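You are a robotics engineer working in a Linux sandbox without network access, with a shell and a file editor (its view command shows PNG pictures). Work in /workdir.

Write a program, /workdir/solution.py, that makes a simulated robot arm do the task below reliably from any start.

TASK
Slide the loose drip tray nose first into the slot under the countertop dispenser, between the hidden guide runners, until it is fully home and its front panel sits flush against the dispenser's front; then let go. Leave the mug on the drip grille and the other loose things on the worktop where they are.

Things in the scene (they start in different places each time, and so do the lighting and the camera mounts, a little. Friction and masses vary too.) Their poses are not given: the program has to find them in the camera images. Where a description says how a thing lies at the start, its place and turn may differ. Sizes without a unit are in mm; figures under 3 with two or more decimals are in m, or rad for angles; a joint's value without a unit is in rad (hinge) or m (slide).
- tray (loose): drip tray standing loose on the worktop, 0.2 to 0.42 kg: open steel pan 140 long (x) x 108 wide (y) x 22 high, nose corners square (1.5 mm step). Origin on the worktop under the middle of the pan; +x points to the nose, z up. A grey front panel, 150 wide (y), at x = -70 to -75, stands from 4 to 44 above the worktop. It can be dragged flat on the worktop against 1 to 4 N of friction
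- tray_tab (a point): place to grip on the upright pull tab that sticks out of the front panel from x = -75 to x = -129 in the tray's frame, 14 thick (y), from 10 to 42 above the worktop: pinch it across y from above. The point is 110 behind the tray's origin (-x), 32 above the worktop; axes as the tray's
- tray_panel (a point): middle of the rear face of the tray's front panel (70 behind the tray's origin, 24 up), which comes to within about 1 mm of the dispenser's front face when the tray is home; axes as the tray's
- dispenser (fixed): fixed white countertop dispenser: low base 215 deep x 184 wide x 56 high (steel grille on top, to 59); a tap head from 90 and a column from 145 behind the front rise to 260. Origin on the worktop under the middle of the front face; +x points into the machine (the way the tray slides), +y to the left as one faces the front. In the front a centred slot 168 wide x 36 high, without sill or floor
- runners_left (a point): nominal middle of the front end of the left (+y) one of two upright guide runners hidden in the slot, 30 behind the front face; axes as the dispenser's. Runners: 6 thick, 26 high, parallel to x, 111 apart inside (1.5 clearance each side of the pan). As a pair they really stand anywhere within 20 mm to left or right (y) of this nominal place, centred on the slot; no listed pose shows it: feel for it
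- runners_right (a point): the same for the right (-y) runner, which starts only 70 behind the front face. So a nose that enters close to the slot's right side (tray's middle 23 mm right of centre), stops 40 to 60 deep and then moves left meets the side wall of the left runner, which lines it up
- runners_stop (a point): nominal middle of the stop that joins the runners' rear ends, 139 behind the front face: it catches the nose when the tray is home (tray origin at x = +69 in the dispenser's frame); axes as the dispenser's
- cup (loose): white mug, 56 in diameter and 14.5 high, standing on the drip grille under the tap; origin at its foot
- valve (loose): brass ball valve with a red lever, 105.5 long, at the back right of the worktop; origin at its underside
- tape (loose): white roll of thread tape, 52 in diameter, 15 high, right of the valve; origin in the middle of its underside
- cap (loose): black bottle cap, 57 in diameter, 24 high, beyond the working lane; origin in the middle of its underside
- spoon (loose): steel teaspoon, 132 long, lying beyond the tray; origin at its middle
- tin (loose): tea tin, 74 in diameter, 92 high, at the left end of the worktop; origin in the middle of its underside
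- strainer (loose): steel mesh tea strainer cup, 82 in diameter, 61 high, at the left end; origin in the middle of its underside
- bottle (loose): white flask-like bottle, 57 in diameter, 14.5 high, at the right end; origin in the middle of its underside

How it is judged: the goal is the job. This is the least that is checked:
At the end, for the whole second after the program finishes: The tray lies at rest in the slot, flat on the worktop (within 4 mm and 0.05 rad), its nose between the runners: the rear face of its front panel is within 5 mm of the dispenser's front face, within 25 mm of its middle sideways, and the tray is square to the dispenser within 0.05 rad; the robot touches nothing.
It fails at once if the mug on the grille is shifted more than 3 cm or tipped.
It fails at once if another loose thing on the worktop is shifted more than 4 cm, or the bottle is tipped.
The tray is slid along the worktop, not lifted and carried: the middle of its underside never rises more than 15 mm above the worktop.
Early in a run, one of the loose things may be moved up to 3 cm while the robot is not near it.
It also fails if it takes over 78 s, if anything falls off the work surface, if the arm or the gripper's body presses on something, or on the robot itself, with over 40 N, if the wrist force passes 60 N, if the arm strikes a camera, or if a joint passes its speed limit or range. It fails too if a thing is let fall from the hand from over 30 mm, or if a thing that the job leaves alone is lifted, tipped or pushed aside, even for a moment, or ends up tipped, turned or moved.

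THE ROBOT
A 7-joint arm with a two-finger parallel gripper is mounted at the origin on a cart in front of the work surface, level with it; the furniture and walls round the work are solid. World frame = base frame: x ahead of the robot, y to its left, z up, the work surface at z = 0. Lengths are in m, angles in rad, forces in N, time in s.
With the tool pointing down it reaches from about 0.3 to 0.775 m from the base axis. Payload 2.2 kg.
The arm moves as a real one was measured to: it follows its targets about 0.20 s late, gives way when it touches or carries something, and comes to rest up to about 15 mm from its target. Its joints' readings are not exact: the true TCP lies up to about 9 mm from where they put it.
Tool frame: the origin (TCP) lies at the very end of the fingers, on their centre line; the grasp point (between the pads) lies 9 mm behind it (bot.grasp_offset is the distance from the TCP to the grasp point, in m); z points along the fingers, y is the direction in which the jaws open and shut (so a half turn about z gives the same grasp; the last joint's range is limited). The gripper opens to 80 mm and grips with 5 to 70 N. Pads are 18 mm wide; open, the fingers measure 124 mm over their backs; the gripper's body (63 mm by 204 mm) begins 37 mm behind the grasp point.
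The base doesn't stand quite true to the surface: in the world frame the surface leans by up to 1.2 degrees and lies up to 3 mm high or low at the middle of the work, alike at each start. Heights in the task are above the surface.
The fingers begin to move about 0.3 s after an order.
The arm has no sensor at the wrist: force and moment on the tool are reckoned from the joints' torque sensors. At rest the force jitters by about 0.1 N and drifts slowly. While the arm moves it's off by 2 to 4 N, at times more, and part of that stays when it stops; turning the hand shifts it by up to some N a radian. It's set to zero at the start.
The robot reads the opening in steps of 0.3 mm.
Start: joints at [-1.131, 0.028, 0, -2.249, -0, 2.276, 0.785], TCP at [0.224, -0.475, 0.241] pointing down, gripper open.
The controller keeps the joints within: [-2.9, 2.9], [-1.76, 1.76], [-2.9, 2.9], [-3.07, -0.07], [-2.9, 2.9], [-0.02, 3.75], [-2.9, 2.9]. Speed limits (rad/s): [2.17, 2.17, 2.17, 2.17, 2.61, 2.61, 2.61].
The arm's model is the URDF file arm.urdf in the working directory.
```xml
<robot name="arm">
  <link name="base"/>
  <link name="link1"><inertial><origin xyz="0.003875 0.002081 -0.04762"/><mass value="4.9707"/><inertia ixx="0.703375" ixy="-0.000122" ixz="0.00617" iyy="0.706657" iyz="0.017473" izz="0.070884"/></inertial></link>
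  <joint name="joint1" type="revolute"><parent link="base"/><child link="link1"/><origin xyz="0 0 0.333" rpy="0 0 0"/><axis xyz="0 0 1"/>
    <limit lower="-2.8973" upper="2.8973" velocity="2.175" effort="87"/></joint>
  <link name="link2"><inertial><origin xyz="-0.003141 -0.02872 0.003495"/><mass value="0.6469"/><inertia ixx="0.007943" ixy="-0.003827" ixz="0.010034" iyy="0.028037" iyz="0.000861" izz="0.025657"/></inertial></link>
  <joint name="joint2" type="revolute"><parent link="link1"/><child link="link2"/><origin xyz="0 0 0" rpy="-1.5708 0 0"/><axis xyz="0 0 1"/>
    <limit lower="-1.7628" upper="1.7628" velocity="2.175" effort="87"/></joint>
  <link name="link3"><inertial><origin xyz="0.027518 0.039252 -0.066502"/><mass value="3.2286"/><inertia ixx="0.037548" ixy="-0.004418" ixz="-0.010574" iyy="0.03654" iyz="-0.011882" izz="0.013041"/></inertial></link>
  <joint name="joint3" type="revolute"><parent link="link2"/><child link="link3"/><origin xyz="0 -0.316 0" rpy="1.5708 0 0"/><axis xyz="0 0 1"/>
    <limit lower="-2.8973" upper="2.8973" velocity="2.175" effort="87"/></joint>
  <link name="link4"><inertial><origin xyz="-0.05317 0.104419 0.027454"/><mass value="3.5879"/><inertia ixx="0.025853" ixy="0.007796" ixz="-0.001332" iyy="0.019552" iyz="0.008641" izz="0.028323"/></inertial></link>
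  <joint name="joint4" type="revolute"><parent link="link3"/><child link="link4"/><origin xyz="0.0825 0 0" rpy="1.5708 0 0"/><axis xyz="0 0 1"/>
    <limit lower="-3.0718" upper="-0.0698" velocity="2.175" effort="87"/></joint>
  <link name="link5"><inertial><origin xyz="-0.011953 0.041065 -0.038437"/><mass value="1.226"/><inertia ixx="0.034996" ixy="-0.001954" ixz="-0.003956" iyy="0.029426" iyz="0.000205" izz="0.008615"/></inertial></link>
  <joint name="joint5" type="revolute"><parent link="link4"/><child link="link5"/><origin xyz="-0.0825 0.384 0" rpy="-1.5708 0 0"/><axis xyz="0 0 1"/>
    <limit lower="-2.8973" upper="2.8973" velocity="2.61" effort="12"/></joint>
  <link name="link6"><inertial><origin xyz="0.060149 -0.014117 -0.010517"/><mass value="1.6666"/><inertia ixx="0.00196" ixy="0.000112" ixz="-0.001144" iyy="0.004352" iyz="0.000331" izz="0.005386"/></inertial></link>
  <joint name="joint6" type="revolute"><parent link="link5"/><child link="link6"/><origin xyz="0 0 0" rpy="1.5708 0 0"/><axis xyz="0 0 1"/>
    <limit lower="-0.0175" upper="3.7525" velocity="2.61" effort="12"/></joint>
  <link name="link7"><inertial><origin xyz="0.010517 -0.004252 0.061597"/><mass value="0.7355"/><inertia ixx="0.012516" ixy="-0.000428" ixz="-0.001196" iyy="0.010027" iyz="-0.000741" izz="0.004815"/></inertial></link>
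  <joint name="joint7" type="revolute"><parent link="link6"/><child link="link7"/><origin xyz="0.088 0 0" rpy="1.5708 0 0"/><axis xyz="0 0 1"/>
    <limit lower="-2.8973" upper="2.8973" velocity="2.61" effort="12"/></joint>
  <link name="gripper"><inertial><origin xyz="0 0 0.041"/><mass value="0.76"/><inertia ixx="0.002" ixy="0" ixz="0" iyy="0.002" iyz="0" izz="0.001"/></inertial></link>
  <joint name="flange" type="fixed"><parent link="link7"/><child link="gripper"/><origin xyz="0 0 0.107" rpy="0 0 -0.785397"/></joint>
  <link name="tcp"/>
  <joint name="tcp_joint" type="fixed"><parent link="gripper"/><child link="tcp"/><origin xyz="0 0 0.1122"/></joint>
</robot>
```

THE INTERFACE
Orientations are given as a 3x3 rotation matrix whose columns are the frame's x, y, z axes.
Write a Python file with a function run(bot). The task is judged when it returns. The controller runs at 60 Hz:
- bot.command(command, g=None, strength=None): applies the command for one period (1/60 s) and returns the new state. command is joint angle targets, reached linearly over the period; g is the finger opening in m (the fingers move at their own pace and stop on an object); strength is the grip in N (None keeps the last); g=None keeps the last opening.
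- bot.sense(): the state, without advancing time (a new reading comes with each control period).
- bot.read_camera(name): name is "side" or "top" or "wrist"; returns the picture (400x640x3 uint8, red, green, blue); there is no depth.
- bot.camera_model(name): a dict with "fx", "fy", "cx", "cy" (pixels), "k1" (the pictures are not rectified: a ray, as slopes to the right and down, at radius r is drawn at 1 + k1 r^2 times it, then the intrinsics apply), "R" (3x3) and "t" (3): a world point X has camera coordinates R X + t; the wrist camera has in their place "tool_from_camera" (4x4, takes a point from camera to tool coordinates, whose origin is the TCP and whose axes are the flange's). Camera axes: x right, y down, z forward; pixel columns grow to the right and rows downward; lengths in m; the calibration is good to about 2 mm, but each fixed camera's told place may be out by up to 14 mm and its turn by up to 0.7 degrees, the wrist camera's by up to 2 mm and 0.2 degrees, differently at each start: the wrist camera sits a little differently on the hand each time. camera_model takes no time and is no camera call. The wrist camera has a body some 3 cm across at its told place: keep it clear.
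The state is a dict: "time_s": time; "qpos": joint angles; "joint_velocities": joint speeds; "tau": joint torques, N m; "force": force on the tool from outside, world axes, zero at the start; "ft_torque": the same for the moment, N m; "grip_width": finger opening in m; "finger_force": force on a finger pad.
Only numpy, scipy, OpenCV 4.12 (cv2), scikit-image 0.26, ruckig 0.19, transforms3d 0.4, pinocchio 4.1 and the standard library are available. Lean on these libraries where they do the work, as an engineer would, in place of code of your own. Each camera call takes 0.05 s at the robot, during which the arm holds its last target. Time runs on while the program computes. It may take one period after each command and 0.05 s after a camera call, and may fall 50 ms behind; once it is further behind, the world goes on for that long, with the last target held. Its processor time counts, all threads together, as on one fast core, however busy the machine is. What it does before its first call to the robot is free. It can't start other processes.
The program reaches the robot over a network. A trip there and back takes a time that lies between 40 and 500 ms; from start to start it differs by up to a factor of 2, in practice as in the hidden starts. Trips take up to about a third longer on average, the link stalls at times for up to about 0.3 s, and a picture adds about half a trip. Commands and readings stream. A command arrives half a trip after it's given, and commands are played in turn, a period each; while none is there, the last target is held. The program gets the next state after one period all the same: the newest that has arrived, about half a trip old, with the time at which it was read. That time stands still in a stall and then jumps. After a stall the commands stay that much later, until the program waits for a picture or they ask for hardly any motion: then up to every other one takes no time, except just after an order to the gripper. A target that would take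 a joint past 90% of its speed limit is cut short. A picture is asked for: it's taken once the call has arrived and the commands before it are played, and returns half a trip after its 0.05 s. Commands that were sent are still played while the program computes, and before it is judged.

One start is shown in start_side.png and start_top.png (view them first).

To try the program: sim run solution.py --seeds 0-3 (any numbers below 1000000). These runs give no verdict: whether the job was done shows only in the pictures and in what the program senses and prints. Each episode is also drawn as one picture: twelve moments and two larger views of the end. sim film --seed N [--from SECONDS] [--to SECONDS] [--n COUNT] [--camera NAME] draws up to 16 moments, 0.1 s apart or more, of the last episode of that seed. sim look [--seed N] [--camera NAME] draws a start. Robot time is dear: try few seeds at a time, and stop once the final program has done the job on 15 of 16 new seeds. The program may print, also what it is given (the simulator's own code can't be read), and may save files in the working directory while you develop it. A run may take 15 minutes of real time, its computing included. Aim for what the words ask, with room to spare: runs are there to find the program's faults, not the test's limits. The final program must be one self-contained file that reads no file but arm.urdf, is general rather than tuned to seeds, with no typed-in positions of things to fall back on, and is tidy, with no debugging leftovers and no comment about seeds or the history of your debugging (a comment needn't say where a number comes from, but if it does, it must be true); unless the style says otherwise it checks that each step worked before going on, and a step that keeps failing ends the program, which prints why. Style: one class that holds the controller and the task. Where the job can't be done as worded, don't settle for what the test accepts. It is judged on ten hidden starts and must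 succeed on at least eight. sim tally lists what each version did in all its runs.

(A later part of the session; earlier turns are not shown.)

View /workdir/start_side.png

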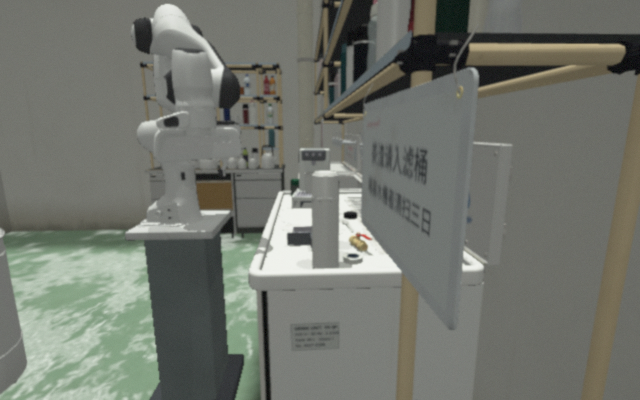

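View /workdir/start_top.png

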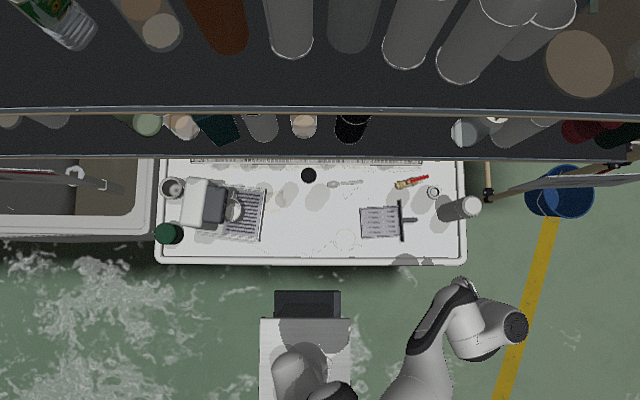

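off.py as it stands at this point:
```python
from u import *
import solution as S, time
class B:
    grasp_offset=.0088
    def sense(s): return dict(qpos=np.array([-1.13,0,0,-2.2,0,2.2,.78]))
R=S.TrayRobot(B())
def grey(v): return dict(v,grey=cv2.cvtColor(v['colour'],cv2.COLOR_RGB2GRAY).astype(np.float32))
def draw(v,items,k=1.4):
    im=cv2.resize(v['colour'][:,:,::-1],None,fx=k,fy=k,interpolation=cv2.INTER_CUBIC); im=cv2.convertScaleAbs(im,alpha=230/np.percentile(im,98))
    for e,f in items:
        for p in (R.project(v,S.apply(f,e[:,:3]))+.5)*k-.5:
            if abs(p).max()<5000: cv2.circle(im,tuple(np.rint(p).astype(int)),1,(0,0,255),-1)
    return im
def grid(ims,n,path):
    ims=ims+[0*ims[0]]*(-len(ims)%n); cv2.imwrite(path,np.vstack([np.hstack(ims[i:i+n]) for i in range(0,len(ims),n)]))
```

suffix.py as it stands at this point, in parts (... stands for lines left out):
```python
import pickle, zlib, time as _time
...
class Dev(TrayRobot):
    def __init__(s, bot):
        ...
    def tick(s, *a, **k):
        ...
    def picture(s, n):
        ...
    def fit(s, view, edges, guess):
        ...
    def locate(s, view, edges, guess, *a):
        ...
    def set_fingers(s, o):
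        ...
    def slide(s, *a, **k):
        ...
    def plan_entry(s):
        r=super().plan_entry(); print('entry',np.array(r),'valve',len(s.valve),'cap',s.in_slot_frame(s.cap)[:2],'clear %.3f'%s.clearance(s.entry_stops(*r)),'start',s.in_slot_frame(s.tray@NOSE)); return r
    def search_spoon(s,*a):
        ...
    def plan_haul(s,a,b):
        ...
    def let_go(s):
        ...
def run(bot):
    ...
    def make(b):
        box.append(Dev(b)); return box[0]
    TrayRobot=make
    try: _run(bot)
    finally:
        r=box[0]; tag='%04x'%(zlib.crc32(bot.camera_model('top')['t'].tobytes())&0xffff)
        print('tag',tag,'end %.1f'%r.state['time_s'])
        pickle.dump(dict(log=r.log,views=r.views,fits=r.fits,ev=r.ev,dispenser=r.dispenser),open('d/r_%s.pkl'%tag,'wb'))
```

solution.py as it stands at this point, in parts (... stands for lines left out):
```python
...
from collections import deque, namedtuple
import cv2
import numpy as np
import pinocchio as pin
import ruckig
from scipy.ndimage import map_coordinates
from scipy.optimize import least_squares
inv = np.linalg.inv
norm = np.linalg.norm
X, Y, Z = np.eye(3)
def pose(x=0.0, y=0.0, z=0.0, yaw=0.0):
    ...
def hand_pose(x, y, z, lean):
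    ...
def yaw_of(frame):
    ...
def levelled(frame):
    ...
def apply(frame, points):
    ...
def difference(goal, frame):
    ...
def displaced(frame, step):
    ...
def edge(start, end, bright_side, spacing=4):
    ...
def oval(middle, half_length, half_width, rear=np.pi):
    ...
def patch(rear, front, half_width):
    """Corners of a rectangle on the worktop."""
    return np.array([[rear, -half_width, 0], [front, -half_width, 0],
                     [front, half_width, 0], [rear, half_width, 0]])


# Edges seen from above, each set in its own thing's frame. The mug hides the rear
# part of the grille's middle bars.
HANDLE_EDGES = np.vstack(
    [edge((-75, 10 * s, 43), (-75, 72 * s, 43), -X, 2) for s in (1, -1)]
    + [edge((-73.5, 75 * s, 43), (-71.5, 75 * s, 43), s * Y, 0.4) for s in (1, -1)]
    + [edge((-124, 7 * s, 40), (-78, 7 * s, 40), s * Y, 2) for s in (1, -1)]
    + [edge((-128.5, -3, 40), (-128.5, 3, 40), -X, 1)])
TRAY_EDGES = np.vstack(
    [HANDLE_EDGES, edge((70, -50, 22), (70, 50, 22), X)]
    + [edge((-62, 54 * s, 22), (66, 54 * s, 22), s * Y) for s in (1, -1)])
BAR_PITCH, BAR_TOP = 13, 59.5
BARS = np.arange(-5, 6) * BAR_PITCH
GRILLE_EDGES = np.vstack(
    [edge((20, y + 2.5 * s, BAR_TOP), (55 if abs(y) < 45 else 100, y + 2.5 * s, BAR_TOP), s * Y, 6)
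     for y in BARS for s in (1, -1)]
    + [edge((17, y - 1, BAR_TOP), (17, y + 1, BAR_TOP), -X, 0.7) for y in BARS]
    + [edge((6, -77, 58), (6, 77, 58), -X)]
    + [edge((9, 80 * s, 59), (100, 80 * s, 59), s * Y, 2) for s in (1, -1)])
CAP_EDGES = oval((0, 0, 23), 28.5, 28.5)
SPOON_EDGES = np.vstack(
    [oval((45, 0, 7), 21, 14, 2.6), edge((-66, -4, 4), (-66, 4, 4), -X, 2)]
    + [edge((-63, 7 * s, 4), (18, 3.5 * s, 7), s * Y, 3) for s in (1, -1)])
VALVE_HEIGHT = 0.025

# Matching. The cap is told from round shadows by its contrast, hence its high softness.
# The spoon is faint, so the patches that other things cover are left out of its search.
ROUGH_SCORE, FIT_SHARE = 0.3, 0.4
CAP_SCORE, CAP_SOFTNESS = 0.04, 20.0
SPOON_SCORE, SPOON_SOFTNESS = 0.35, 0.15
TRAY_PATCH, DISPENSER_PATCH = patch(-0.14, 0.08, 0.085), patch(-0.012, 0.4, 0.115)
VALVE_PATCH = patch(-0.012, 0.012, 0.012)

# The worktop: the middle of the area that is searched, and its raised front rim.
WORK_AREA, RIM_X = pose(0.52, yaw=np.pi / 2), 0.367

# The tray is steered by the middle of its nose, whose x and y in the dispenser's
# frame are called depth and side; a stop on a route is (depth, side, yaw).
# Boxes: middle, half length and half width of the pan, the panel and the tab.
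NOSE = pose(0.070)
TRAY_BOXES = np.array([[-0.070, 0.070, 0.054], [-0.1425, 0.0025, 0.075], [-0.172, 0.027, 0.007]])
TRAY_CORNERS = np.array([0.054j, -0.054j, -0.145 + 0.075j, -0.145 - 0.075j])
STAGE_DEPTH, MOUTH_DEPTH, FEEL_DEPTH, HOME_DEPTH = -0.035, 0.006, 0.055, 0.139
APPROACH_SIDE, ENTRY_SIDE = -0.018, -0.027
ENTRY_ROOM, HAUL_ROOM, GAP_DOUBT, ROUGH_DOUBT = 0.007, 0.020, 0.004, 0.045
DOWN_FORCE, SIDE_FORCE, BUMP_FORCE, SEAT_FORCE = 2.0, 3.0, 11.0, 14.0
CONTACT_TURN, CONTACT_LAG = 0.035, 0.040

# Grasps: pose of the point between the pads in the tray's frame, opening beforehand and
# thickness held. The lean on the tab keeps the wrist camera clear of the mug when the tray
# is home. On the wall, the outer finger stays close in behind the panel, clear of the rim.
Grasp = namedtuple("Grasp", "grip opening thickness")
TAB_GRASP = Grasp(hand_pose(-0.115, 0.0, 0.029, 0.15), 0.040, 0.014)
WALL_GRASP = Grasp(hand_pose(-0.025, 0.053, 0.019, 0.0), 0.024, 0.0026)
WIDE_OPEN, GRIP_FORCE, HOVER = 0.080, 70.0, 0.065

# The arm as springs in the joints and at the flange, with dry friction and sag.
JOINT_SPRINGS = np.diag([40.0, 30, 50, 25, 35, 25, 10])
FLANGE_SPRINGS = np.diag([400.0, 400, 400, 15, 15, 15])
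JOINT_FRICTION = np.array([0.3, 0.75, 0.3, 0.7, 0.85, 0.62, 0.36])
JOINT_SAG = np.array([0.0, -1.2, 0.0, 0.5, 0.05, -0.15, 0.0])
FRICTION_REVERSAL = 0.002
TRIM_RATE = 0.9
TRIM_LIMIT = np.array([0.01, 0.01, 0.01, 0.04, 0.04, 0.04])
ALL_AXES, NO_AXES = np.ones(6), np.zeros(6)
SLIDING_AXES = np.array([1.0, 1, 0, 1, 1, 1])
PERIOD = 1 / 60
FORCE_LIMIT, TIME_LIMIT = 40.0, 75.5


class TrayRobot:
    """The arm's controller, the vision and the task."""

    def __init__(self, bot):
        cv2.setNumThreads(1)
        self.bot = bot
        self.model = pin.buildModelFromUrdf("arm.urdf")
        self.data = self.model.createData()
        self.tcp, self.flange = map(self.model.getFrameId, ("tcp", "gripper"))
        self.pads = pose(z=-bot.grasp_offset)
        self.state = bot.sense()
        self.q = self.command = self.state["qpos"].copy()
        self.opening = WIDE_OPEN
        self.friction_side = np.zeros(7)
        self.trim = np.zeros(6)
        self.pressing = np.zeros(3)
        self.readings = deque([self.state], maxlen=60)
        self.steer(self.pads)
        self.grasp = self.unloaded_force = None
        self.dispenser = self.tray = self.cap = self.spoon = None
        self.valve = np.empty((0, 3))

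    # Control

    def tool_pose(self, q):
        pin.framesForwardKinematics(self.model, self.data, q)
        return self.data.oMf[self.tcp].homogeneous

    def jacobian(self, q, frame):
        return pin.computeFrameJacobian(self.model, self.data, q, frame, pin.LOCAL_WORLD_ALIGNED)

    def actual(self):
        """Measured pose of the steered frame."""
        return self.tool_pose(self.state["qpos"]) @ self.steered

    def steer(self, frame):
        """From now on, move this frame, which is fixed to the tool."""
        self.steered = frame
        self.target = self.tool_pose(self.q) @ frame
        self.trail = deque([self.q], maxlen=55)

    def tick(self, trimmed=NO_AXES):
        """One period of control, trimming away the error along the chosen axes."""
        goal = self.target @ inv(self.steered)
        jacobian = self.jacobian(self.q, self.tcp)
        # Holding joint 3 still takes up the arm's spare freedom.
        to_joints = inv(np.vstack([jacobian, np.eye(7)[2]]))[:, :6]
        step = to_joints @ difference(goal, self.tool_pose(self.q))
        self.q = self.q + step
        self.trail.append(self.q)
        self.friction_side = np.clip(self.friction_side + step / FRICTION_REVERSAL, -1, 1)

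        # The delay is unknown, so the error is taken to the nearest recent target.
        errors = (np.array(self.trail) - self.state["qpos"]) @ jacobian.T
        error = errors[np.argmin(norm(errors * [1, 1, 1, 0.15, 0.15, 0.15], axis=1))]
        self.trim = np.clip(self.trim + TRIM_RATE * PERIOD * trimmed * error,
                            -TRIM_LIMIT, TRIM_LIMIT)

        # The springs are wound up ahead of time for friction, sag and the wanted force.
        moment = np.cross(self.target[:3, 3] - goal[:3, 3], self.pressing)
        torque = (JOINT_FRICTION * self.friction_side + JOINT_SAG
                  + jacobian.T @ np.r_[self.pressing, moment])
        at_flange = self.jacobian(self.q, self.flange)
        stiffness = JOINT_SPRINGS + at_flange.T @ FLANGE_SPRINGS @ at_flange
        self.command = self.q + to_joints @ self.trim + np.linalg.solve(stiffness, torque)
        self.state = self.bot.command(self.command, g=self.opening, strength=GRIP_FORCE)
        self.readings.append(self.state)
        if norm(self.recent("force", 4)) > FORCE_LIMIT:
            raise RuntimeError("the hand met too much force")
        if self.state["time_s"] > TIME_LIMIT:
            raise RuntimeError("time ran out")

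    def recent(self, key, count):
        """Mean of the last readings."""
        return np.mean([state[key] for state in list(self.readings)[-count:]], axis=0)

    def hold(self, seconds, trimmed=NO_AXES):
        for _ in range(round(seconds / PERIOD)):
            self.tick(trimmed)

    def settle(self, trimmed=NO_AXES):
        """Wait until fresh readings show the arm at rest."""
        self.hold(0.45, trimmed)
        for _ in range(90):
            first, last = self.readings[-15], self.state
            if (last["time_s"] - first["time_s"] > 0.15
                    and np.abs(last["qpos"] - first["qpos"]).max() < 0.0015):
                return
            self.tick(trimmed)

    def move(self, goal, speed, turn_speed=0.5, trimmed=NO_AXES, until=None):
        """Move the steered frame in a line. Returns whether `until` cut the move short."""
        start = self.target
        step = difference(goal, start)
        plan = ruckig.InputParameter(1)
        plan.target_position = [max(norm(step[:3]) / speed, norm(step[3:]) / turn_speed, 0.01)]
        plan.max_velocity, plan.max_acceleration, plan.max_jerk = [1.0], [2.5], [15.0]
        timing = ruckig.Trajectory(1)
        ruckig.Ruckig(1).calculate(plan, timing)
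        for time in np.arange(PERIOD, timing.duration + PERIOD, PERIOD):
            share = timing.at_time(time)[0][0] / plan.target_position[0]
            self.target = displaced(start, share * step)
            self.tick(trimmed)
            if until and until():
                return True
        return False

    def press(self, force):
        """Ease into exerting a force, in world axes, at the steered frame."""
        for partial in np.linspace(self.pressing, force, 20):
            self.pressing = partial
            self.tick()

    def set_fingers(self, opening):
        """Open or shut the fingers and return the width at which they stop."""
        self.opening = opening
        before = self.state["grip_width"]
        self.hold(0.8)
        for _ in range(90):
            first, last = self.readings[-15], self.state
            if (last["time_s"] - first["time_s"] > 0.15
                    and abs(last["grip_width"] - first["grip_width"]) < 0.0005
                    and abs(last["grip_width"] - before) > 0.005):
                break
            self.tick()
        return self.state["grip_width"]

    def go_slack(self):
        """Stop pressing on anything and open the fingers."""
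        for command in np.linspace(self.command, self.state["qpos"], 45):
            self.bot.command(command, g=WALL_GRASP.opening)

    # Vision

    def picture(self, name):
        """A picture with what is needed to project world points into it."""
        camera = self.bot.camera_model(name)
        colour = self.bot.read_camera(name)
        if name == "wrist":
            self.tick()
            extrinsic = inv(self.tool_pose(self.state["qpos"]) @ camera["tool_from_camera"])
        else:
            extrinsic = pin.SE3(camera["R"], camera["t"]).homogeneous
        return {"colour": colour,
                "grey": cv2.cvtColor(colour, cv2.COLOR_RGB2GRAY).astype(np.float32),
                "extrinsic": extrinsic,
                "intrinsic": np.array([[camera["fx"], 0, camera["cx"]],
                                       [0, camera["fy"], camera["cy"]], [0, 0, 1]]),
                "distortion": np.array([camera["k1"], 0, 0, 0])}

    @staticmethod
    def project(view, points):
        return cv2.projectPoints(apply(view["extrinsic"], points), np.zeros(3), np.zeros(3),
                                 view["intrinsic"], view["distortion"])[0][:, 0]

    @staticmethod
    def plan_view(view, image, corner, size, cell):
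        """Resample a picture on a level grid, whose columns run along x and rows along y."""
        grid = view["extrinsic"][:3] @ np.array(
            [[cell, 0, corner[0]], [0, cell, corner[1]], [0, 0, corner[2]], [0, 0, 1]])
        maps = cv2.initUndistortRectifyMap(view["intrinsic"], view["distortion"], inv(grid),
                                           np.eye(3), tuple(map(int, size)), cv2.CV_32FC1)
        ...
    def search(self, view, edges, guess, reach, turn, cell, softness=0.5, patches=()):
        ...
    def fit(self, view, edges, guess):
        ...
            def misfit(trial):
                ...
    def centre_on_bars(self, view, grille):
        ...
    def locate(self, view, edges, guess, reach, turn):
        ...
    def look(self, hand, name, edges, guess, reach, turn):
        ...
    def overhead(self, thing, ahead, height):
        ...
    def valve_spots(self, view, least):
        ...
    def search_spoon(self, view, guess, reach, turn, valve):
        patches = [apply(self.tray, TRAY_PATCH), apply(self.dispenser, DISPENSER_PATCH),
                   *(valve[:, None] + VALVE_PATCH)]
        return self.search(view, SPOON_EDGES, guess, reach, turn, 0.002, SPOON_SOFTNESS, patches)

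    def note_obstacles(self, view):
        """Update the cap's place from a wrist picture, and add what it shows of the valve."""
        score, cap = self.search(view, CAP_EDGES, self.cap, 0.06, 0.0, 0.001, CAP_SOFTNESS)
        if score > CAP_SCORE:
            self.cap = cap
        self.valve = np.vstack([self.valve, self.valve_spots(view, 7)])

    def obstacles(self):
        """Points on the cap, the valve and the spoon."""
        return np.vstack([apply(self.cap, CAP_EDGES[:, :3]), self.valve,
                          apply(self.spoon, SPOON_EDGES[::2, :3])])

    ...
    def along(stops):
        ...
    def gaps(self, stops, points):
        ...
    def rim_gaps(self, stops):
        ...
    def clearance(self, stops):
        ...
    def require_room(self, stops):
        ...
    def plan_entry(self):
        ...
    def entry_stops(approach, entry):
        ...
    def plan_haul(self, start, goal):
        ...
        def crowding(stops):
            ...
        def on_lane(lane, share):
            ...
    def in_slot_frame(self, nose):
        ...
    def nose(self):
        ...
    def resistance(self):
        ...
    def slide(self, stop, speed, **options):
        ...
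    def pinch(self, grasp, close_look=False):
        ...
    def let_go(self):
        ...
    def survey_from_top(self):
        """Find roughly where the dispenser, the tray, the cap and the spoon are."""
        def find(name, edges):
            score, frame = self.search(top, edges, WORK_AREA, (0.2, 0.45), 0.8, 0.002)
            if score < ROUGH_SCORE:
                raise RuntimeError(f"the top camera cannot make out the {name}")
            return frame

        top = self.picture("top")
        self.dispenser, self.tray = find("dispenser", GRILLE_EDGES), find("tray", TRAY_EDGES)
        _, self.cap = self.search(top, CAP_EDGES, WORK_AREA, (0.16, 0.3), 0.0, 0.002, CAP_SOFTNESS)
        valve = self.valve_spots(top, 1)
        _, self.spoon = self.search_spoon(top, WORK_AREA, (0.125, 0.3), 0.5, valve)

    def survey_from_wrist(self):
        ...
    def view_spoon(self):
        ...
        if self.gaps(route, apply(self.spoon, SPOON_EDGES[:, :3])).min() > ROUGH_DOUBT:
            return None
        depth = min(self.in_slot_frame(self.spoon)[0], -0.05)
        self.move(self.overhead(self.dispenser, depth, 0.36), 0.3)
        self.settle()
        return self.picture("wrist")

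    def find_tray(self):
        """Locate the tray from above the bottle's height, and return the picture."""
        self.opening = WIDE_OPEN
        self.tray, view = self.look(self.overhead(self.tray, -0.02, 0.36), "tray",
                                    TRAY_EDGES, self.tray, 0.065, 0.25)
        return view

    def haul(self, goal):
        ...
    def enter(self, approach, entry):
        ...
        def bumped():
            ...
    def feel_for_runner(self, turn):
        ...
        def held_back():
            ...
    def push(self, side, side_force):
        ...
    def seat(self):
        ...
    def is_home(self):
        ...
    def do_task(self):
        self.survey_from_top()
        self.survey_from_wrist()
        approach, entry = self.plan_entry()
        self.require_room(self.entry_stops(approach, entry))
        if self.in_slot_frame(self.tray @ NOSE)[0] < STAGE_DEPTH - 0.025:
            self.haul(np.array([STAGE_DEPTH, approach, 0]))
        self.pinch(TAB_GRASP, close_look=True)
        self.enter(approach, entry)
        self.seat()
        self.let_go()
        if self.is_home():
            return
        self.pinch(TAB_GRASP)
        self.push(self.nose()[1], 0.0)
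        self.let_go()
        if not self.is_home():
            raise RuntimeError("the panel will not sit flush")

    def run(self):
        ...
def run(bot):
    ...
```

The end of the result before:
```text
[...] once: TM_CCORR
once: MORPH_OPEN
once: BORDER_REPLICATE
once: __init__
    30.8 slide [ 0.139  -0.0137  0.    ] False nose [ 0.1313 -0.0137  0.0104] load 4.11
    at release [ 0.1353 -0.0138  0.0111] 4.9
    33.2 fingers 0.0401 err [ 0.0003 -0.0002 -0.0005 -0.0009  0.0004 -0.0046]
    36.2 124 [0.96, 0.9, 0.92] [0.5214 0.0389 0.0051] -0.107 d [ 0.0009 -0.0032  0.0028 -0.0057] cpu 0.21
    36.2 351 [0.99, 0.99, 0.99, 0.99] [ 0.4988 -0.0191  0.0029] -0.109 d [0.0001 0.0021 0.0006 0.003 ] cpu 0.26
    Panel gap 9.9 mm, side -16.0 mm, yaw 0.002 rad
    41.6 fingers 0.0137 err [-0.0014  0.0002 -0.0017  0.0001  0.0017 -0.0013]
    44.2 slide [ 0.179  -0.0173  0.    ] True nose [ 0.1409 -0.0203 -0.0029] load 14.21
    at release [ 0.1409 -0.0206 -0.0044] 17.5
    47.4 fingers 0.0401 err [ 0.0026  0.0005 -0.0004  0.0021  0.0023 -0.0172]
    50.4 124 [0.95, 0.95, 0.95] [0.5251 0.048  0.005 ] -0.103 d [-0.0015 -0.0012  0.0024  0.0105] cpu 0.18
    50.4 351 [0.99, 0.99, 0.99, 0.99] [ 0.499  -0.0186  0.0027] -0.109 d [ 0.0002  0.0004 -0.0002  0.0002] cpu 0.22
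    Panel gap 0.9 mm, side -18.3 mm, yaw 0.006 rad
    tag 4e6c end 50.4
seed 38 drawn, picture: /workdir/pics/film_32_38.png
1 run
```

```bash
cd /workdir && for r in 2001-2004 2005-2008; do sim run solution.py --seeds $r | grep -v drawn; sim tally | tail -1; done
```

```text
seed 2001: ran (54.02 s, 1.91 s of it while the program computed)
  peaks (forces smoothed over 0.04 s; joint_speed as a share of its limit): {'wrist_N': 16.97, 'joint_speed': 0.4}
  printed:
    Panel gap 1.4 mm, side -3.0 mm, yaw 0.015 rad
seed 2002: ran (51.48 s, 2.08 s of it while the program computed)
  peaks (forces smoothed over 0.04 s; joint_speed as a share of its limit): {'wrist_N': 18.28, 'joint_speed': 0.47}
  printed:
    Panel gap 1.5 mm, side -12.1 mm, yaw 0.006 rad
seed 2003: ran (51.43 s, 2.02 s of it while the program computed)
  peaks (forces smoothed over 0.04 s; joint_speed as a share of its limit): {'wrist_N': 17.22, 'joint_speed': 0.4}
  printed:
    Panel gap 0.9 mm, side -11.8 mm, yaw 0.006 rad
seed 2004: ran (48.91 s, 2.24 s of it while the program computed)
  peaks (forces smoothed over 0.04 s; joint_speed as a share of its limit): {'wrist_N': 17.05, 'joint_speed': 0.43}
  printed:
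    Panel gap 1.3 mm, side -15.7 mm, yaw 0.007 rad
4 run
version 12, solution.py as it stands: 4 runs, on seeds 2001-2004; peak wrist force 18 N, highest fall 0 mm, largest shift of a thing to be left alone 0 mm
seed 2005: ran (54.58 s, 2.21 s of it while the program computed)
  peaks (forces smoothed over 0.04 s; joint_speed as a share of its limit): {'wrist_N': 17.24, 'joint_speed': 0.4}
  printed:
    Panel gap 1.2 mm, side 6.0 mm, yaw 0.004 rad
seed 2006: ran (51.78 s, 2.39 s of it while the program computed)
  peaks (forces smoothed over 0.04 s; joint_speed as a share of its limit): {'wrist_N': 17.87, 'joint_speed': 0.41}
  printed:
    Panel gap 1.2 mm, side 20.3 mm, yaw 0.005 rad
seed 2007: ran (51.59 s, 2.63 s of it while the program computed)
  peaks (forces smoothed over 0.04 s; joint_speed as a share of its limit): {'wrist_N': 17.5, 'joint_speed': 0.41}
  printed:
    Panel gap 1.2 mm, side 6.4 mm, yaw 0.007 rad
seed 2008: ran (51.82 s, 2.06 s of it while the program computed)
  peaks (forces smoothed over 0.04 s; joint_speed as a share of its limit): {'wrist_N': 18.1, 'joint_speed': 0.43}
  printed:
    Panel gap 1.3 mm, side 12.6 mm, yaw 0.005 rad
4 run
version 12, solution.py as it stands: 8 runs, on seeds 2001-2008; peak wrist force 18 N, highest fall 0 mm, largest shift of a thing to be left alone 0 mm
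```

```bash
cd /workdir && for r in 2009-2012 2013-2016; do sim run solution.py --seeds $r | grep -v drawn; sim tally | tail -1; done; python3 - <<'E'
from off import *
import glob
ims=[]
for s in range(2001,2017):
    f=cv2.imread(sorted(glob.glob(f'pics/film_*_{s}.png'))[-1])
    a=np.hstack([cv2.resize(f[675:,:600],(240,180)),cv2.resize(f[830:990,730:1090],(405,180),interpolation=cv2.INTER_CUBIC)]);cv2.putText(a,str(s),(2,175),0,.6,(0,0,255),2);ims.append(a)
grid(ims,3,'m.png')
E
```

View /workdir/m.png

```text
seed 2009: ran (52.28 s, 1.96 s of it while the program computed)
  peaks (forces smoothed over 0.04 s; joint_speed as a share of its limit): {'wrist_N': 18.06, 'joint_speed': 0.42}
  printed:
    Panel gap 1.5 mm, side -10.3 mm, yaw 0.008 rad
seed 2010: ran (41.07 s, 2.26 s of it while the program computed)
  peaks (forces smoothed over 0.04 s; joint_speed as a share of its limit): {'wrist_N': 16.95, 'joint_speed': 0.42}
  printed:
    Panel gap 1.0 mm, side 1.2 mm, yaw 0.000 rad
seed 2011: ran (56.02 s, 2.04 s of it while the program computed)
  peaks (forces smoothed over 0.04 s; joint_speed as a share of its limit): {'wrist_N': 17.84, 'joint_speed': 0.42}
  printed:
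    Panel gap 1.3 mm, side -2.2 mm, yaw 0.006 rad
seed 2012: ran (53.52 s, 2.47 s of it while the program computed)
  peaks (forces smoothed over 0.04 s; joint_speed as a share of its limit): {'wrist_N': 18.68, 'joint_speed': 0.42}
  printed:
    Panel gap 1.3 mm, side 13.9 mm, yaw 0.004 rad
4 run
version 12, solution.py as it stands: 12 runs, on seeds 2001-2012; peak wrist force 19 N, highest fall 0 mm, largest shift of a thing to be left alone 0 mm
seed 2013: ran (39.17 s, 2.03 s of it while the program computed)
  peaks (forces smoothed over 0.04 s; joint_speed as a share of its limit): {'wrist_N': 10.43, 'joint_speed': 0.41}
  printed:
    Stopped: the tray cannot pass without pushing another thing aside
seed 2014: ran (56.18 s, 2.38 s of it while the program computed)
  peaks (forces smoothed over 0.04 s; joint_speed as a share of its limit): {'wrist_N': 19.31, 'joint_speed': 0.4}
  printed:
    Panel gap 1.6 mm, side 20.9 mm, yaw 0.000 rad
seed 2015: ran (52.97 s, 2.5 s of it while the program computed)
  peaks (forces smoothed over 0.04 s; joint_speed as a share of its limit): {'wrist_N': 16.62, 'joint_speed': 0.43}
  printed:
    Panel gap 0.8 mm, side -12.8 mm, yaw 0.001 rad
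seed 2016: ran (12.39 s, 1.94 s of it while the program computed)
  peaks (forces smoothed over 0.04 s; joint_speed as a share of its limit): {'wrist_N': 1.05, 'joint_speed': 0.42}
  printed:
    Stopped: the tray cannot pass without pushing another thing aside
4 run
version 12, solution.py as it stands: 16 runs, on seeds 2001-2016; peak wrist force 19 N, highest fall 0 mm, largest shift of a thing to be left alone 0 mm
```

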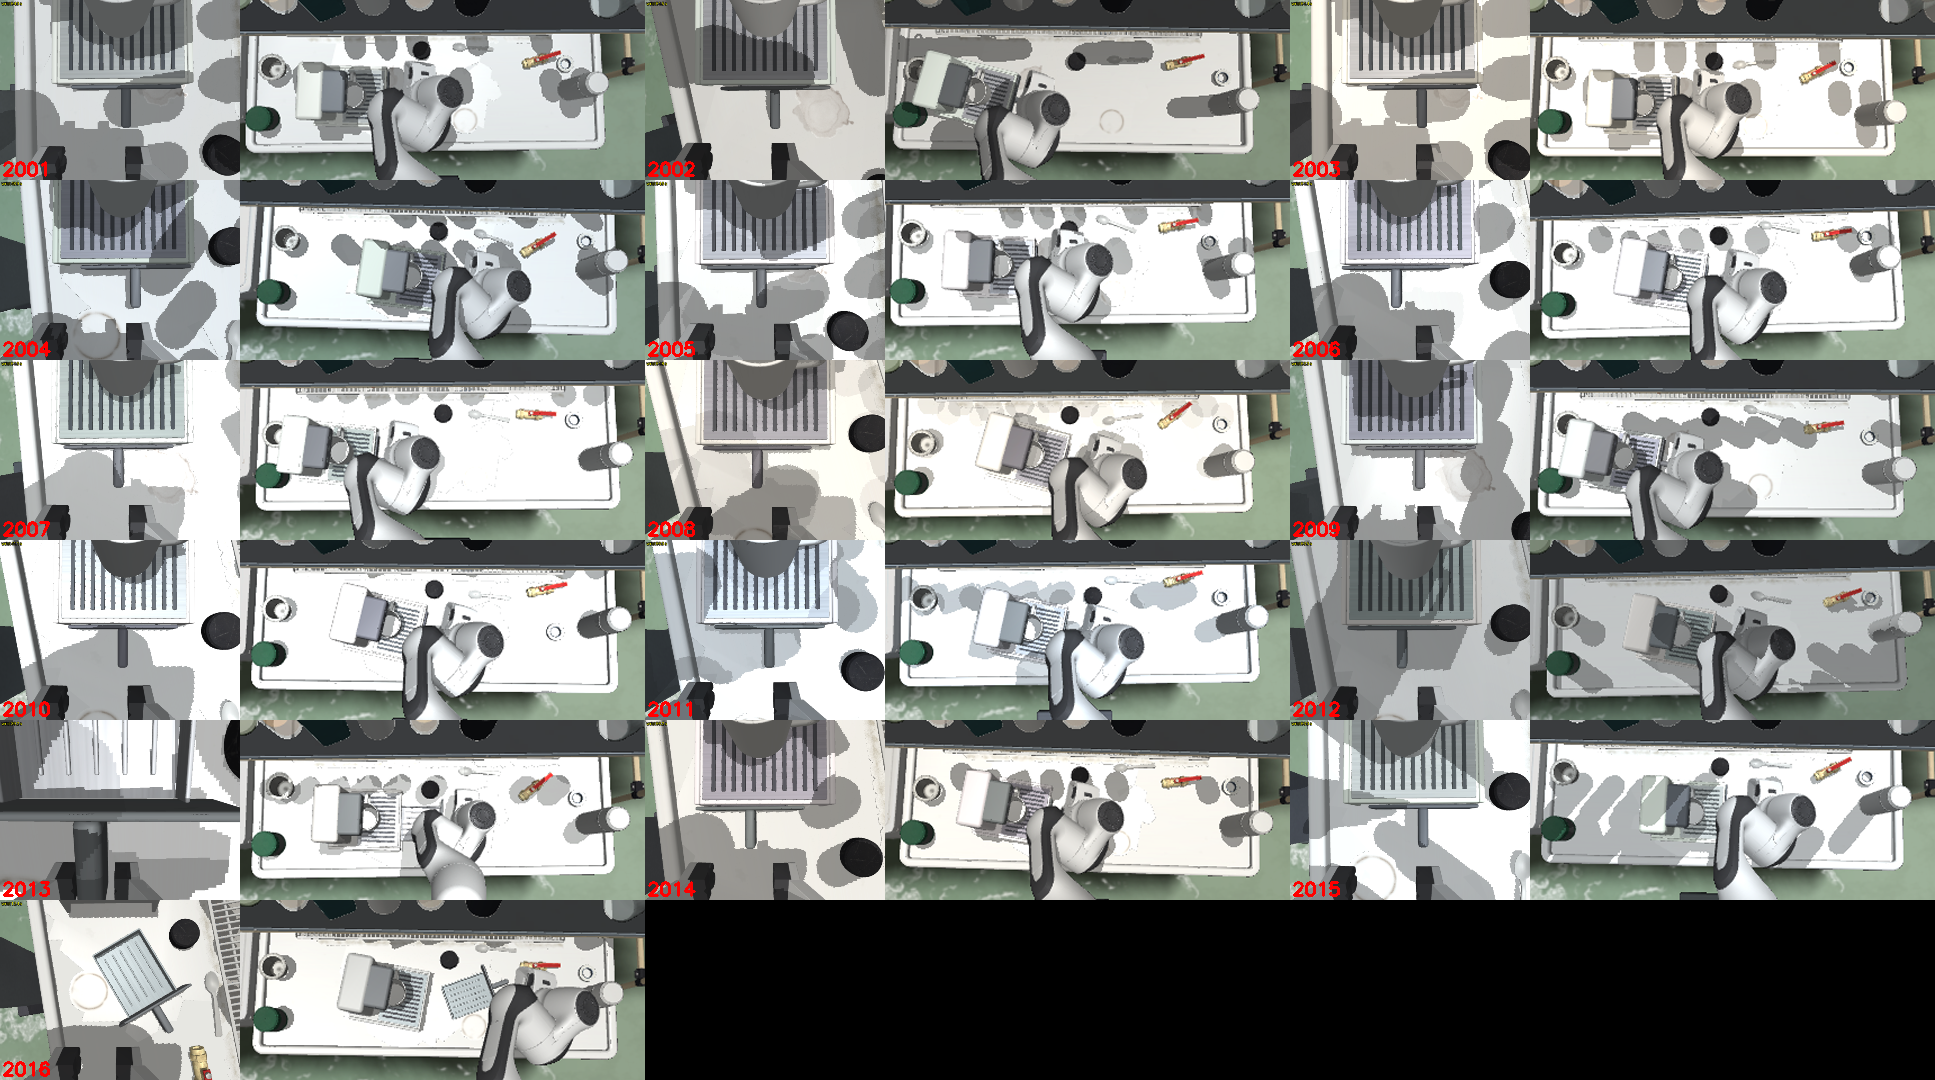

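```bash
cd /workdir && cat solution.py suffix.py > dev.py; sim run dev.py --seeds 2013,2016 | tee out.txt; python3 - <<'E'
from off import *
import re
ims=[]
for t in re.findall(r'tag (\w+)',open('out.txt').read()):
    o=pickle.load(open('d/r_%s.pkl'%t,'rb'))
    ims+=[draw(v,[(f[2],f[4]) for f in o['fits'] if f[0]==i],1) for i,v in enumerate(o['views'])][:4]
grid(ims,3,'m.png')
E
```

View /workdir/m.png

```text
seed 2013: ran (38.61 s, 2.06 s of it while the program computed)
  peaks (forces smoothed over 0.04 s; joint_speed as a share of its limit): {'wrist_N': 9.92, 'joint_speed': 0.41}
  printed:
    spoon 0.32 [0.64  0.024] -0.17
    4.9 351 [0.85, 0.98, 0.87, 0.97] [0.514  0.0715 0.0007] -0.032 d [-0.01   -0.0085  0.0007  0.0083] cpu 0.49
    9.6 213 [0.94, 0.94, 0.94] [ 0.4876 -0.1975 -0.0025] -0.005 d [ 0.0016 -0.019  -0.0032 -0.0051] cpu 0.75
    spoon 0.33 [0.642  0.0275] -0.13
    entry [0.009 0.009] valve 0 cap [-0.0859 -0.0988] clear 0.004 start [-0.1997  0.0197  0.0267]
    haul [[-0.2, 0.02, 0.027], [-0.035, 0.009, 0.0]] clear 0.025 rim 0.045
    15.6 fingers 0.0027 err [-0.0021  0.0011 -0.0026  0.0031  0.0041 -0.0009]
    18.1 slide [-0.035  0.009  0.   ] False nose [-0.0482  0.0112  0.0023] load 0.68
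    at release [-0.0348  0.0107  0.0006] 2.1
    21.4 fingers 0.024 err [-0.0004 -0.      0.0002  0.0006  0.0031 -0.0004]
    24.4 213 [0.59, 0.81, 0.82] [ 0.4999 -0.0266  0.0024] -0.034 d [-0.0001  0.0064  0.0046 -0.0034] cpu 0.25
    28.8 fingers 0.0137 err [-0.0012  0.0003 -0.0015  0.0002  0.0018 -0.0016]
    29.6 slide [-0.0285  0.009   0.    ] False nose [-0.0287  0.0099  0.0005] load -0.74
    31.4 slide [0.006 0.009 0.   ] False nose [-0.0014  0.0052 -0.002 ] load 1.63
    32.5 slide [0.022 0.009 0.   ] False nose [ 0.0149  0.0065 -0.002 ] load 2.22
    34.1 slide [0.055 0.009 0.   ] False nose [ 0.0353  0.0057 -0.0019] load 8.26
    35.8 slide [0.0233 0.0056 0.    ] False nose [0.032  0.007  0.0018] load -2.1
    Stopped: the tray cannot pass without pushing another thing aside
    tag c7ab end 36.4
seed 2016: ran (12.14 s, 1.58 s of it while the program computed)
  peaks (forces smoothed over 0.04 s; joint_speed as a share of its limit): {'wrist_N': 1.05, 'joint_speed': 0.42}
  printed:
    spoon 0.24 [ 0.64 -0.11] 0.0
    5.0 351 [1.0, 1.0, 0.88, 1.0] [0.5062 0.0026 0.0032] -0.167 d [-0.0218 -0.0034  0.0032 -0.007 ] cpu 0.37
    9.3 213 [0.69, 0.69, 0.69] [ 0.5273 -0.1341 -0.0006] 0.366 d [ 0.0371  0.0073 -0.0038  0.0057] cpu 0.74
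    spoon 0.27 [ 0.6662 -0.1094] 0.12
    entry [-0.018 -0.027] valve 0 cap [-0.0487 -0.1441] clear 0.021 start [-0.071  -0.008   0.5327]
    haul [[-0.071, -0.008, 0.533], [-0.035, -0.018, 0.0]] clear -0.008 rim 0.053
    Stopped: the tray cannot pass without pushing another thing aside
    tag 2059 end 9.3
seed 2013 drawn, picture: /workdir/pics/film_50_2013.png
seed 2016 drawn, picture: /workdir/pics/film_50_2016.png
2 run
```

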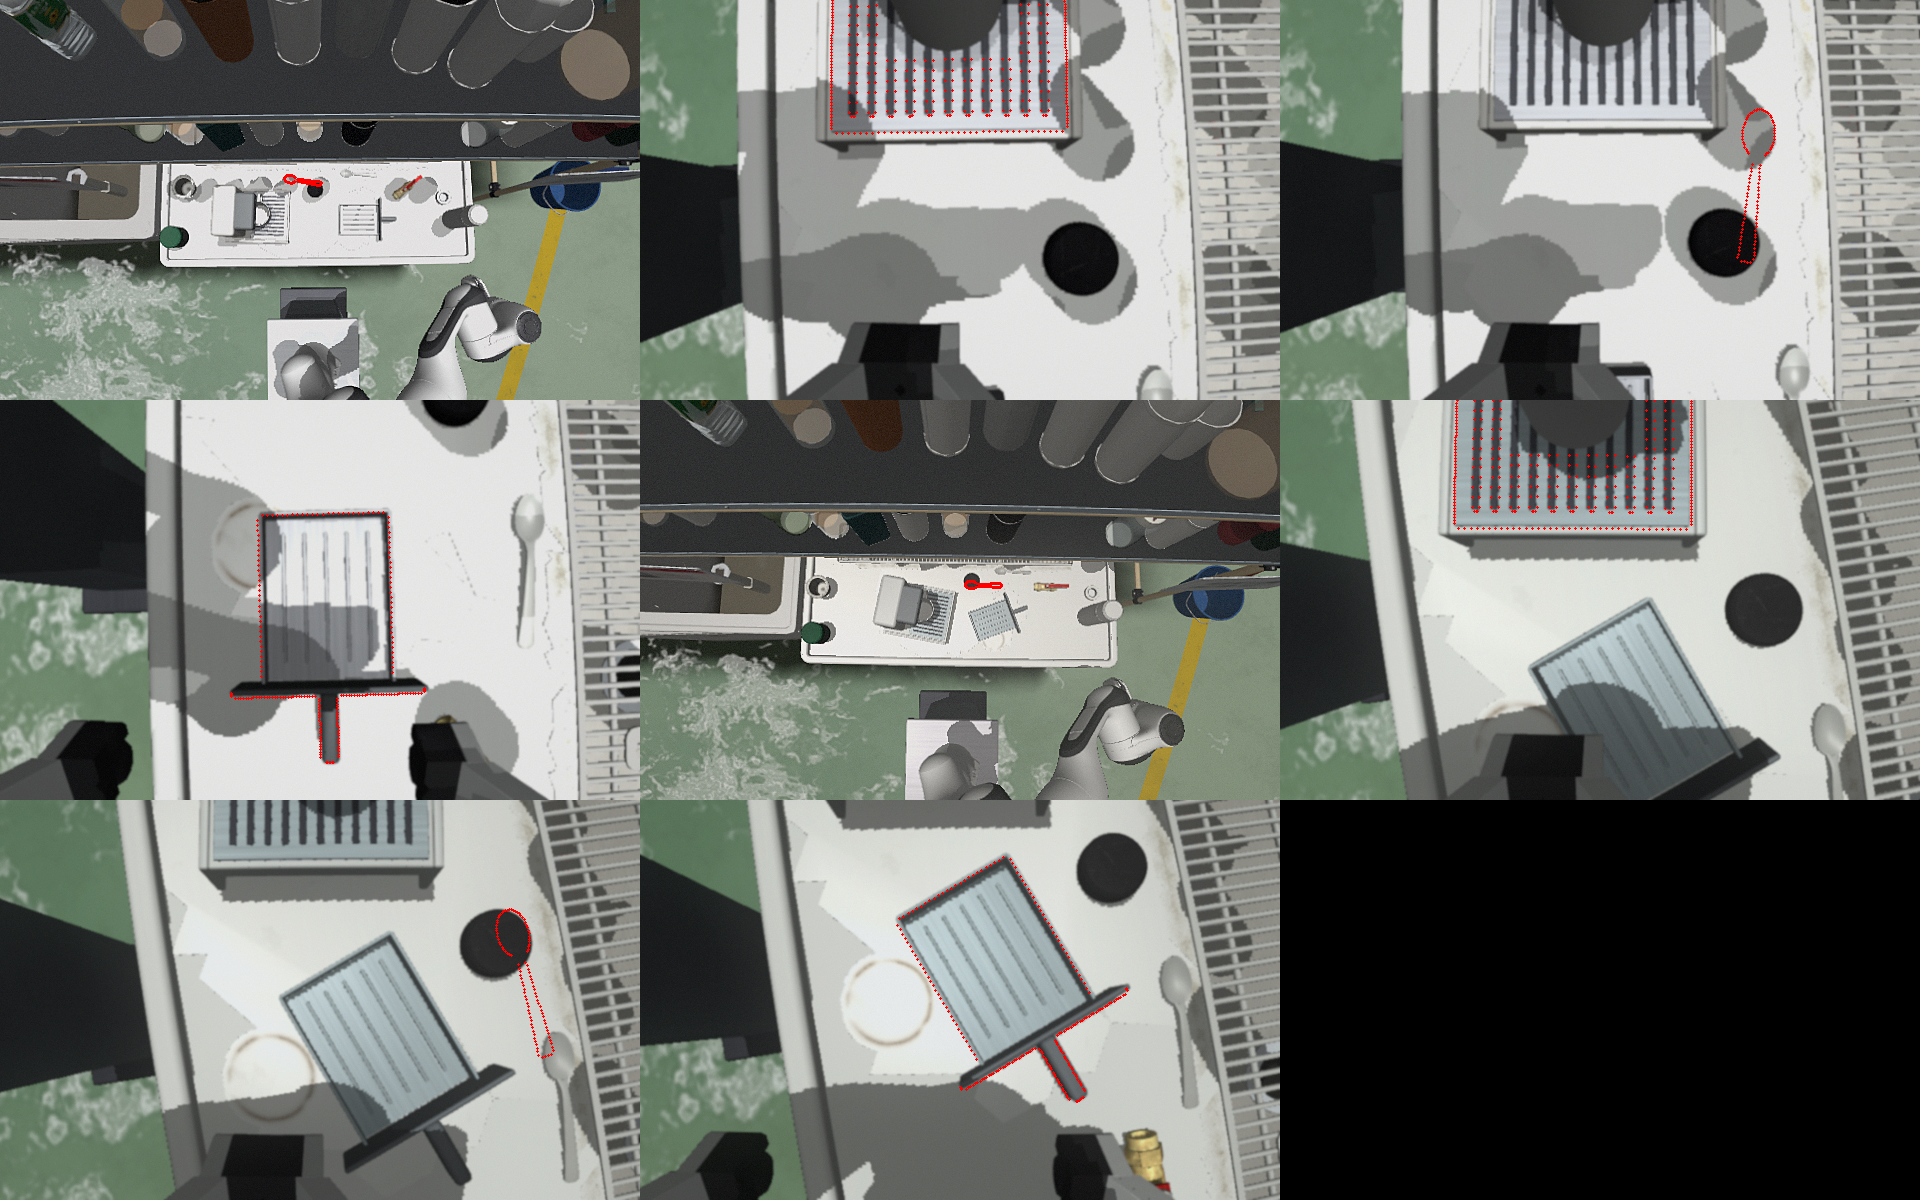

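```bash
cd /workdir && python3 - <<'E'
s=open('solution.py').read()
def rep(a,b):
    global s
    assert s.count(a)==1,(a,s.count(a)); s=s.replace(a,b)
def between(a,b,new):
    global s
    i=s.index(a); j=s.index(b,i); s=s[:i]+new+s[j:]
rep("VALVE_PATCH = patch(-0.012, 0.012, 0.012)","CAP_PATCH, VALVE_PATCH = patch(-0.034, 0.034, 0.034), patch(-0.012, 0.012, 0.012)")
rep("                   *(valve[:, None] + VALVE_PATCH)]","                   apply(self.cap, CAP_PATCH), *(valve[:, None] + VALVE_PATCH)]")
rep("SPOON_SCORE, SPOON_SOFTNESS = 0.35","SPOON_SCORE, SPOON_SOFTNESS = 0.42")
rep("self.dispenser = self.tray = self.cap = self.spoon = None\n        self.valve = np.empty((0, 3))","self.dispenser = self.tray = self.cap = None\n        self.valve_points = self.spoon_points = np.empty((0, 3))")
rep("self.valve = np.vstack([self.valve, self.valve_spots(view, 7)])","self.valve_points = np.vstack([self.valve_points, self.valve_spots(view, 7)])")
between("        return np.vstack([apply(self.cap, CAP_EDGES","    @staticmethod\n    def along","        return np.vstack([apply(self.cap, CAP_EDGES[:, :3]), self.valve_points, self.spoon_points])\n\n")
rep('"""Find roughly where the dispenser, the tray, the cap and the spoon are."""','"""Find the dispenser, the tray and the cap roughly; return a guess at the spoon, if any."""')
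between("        _, self.spoon = self.search_spoon(top","    def find_tray",'''        score, spoon = self.search_spoon(top, WORK_AREA, (0.125, 0.3), 0.5, valve)
        return spoon if score > ROUGH_SCORE else None

    def survey(self):
        """Locate the dispenser, the tray and the things beside the tray's way."""
        spoon = self.survey_from_top()
        # Shut fingers hide least of the worktop beside the lane.
        self.opening = 0.0
        rough = self.dispenser
        self.dispenser, slot_view = self.look(self.overhead(rough, -0.05, 0.34), "dispenser",
                                              GRILLE_EDGES, rough, 0.06, 0.08)
        shift = pose(*(self.dispenser - rough)[:3, 3])
        self.tray, self.cap = shift @ self.tray, shift @ self.cap
        spoon_view = None if spoon is None else self.view_spoon(shift @ spoon)
        for view in self.find_tray(), spoon_view, slot_view:
            if view is not None:
                self.note_obstacles(view)
        if spoon_view is not None:
            score, spoon = self.search_spoon(spoon_view, shift @ spoon, 0.05, 0.2, self.valve_points)
            if score > SPOON_SCORE:
                self.spoon_points = apply(spoon, SPOON_EDGES[::2, :3])

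    def view_spoon(self, guess):
        """A wrist picture of the spoon if it may be in the tray's way, otherwise None."""
        route = [self.in_slot_frame(self.tray @ NOSE), *self.entry_stops(APPROACH_SIDE, ENTRY_SIDE)]
        if self.gaps(route, apply(guess, SPOON_EDGES[:, :3])).min() > ROUGH_DOUBT:
            return None
        depth = min(self.in_slot_frame(guess)[0], -0.05)
        self.move(self.overhead(self.dispenser, depth, 0.36), 0.3)
        self.settle()
        return self.picture("wrist")

''')
rep("        self.survey_from_top()\n        self.survey_from_wrist()\n","        self.survey()\n")
rep("            score, spoon = self.search_spoon(spoon_view, shift @ spoon, 0.05, 0.2, self.valve_points)","            score, spoon = self.search_spoon(spoon_view, shift @ spoon, 0.05, 0.2,\n                                             self.valve_points)")
open('solution.py','w').write(s)
E
sed -i 's/len(s.valve)/len(s.valve_points)/' suffix.py; awk 'length>100' solution.py; grep -n "self.spoon\b\|self.valve\b" solution.py
python3 - <<'E'
from off import *
import glob
ims=[];rng=np.random.default_rng(0);false=[]
for p in sorted(glob.glob('d/r_*.pkl')):
    o=pickle.load(open(p,'rb'));R.dispenser=o['dispenser'];top=grey(o['views'][0])
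    f=[f for f in o['fits'] if 200<len(f[2])<300][0];R.tray=f[4];v=grey(o['views'][f[0]])
    R.cap=R.search(top,S.CAP_EDGES,S.WORK_AREA,(.16,.3),0,.002,20)[1];R.valve_points=np.empty((0,3))
    for w in o['views'][1:f[0]+1][::-1]:R.note_obstacles(grey(w))
    a,T=R.search_spoon(v,S.pose(.6,-.16,0,np.pi/2),(.08,.09),.45,R.valve_points)
    fs=[R.search_spoon(grey(o['views'][1]),R.dispenser@S.pose(-.07,y),.05,.2,R.valve_points)[0] for y in(-.1,-.05,0,.03)]
    print(p,'%.2f'%a,T[:2,3],'empty lane',np.round(fs,2));ims.append(draw(v,[(S.SPOON_EDGES,T)],.6));cv2.putText(ims[-1],'%.2f'%a,(5,20),0,.7,(0,255,255),2)
grid(ims,5,'m.png')
E
```

View /workdir/m.png

```text
d/r_02aa.pkl 0.56 [ 0.638 -0.174] empty lane [0.29 0.21 0.28 0.34]
d/r_1c04.pkl 0.36 [ 0.572 -0.092] empty lane [0.25 0.25 0.25 0.18]
d/r_2059.pkl 0.58 [ 0.676 -0.22 ] empty lane [0.04 0.03 0.1  0.14]
d/r_2b3c.pkl 0.83 [ 0.624 -0.146] empty lane [0.22 0.2  0.19 0.2 ]
d/r_4803.pkl 0.65 [ 0.642 -0.206] empty lane [0.23 0.37 0.38 0.38]
d/r_4e6c.pkl 0.53 [ 0.638 -0.2  ] empty lane [0.17 0.05 0.13 0.15]
d/r_54ca.pkl 0.51 [ 0.636 -0.134] empty lane [0.33 0.27 0.33 0.32]
d/r_63b9.pkl 0.63 [ 0.646 -0.216] empty lane [0.25 0.26 0.12 0.12]
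d/r_6606.pkl 0.46 [ 0.664 -0.146] empty lane [0.16 0.15 0.18 0.21]
d/r_87f3.pkl 0.50 [ 0.67 -0.17] empty lane [0.19 0.18 0.19 0.19]
d/r_8d1b.pkl 0.78 [ 0.664 -0.198] empty lane [0.12 0.11 0.11 0.11]
d/r_9914.pkl 0.70 [ 0.608 -0.236] empty lane [0.2  0.09 0.09 0.14]
d/r_a717.pkl 0.38 [ 0.526 -0.07 ] empty lane [0.15 0.3  0.29 0.19]
d/r_ae7e.pkl 0.47 [ 0.642 -0.172] empty lane [0.17 0.18 0.17 0.17]
d/r_c7ab.pkl 0.61 [ 0.66  -0.178] empty lane [0.3  0.21 0.21 0.23]
```

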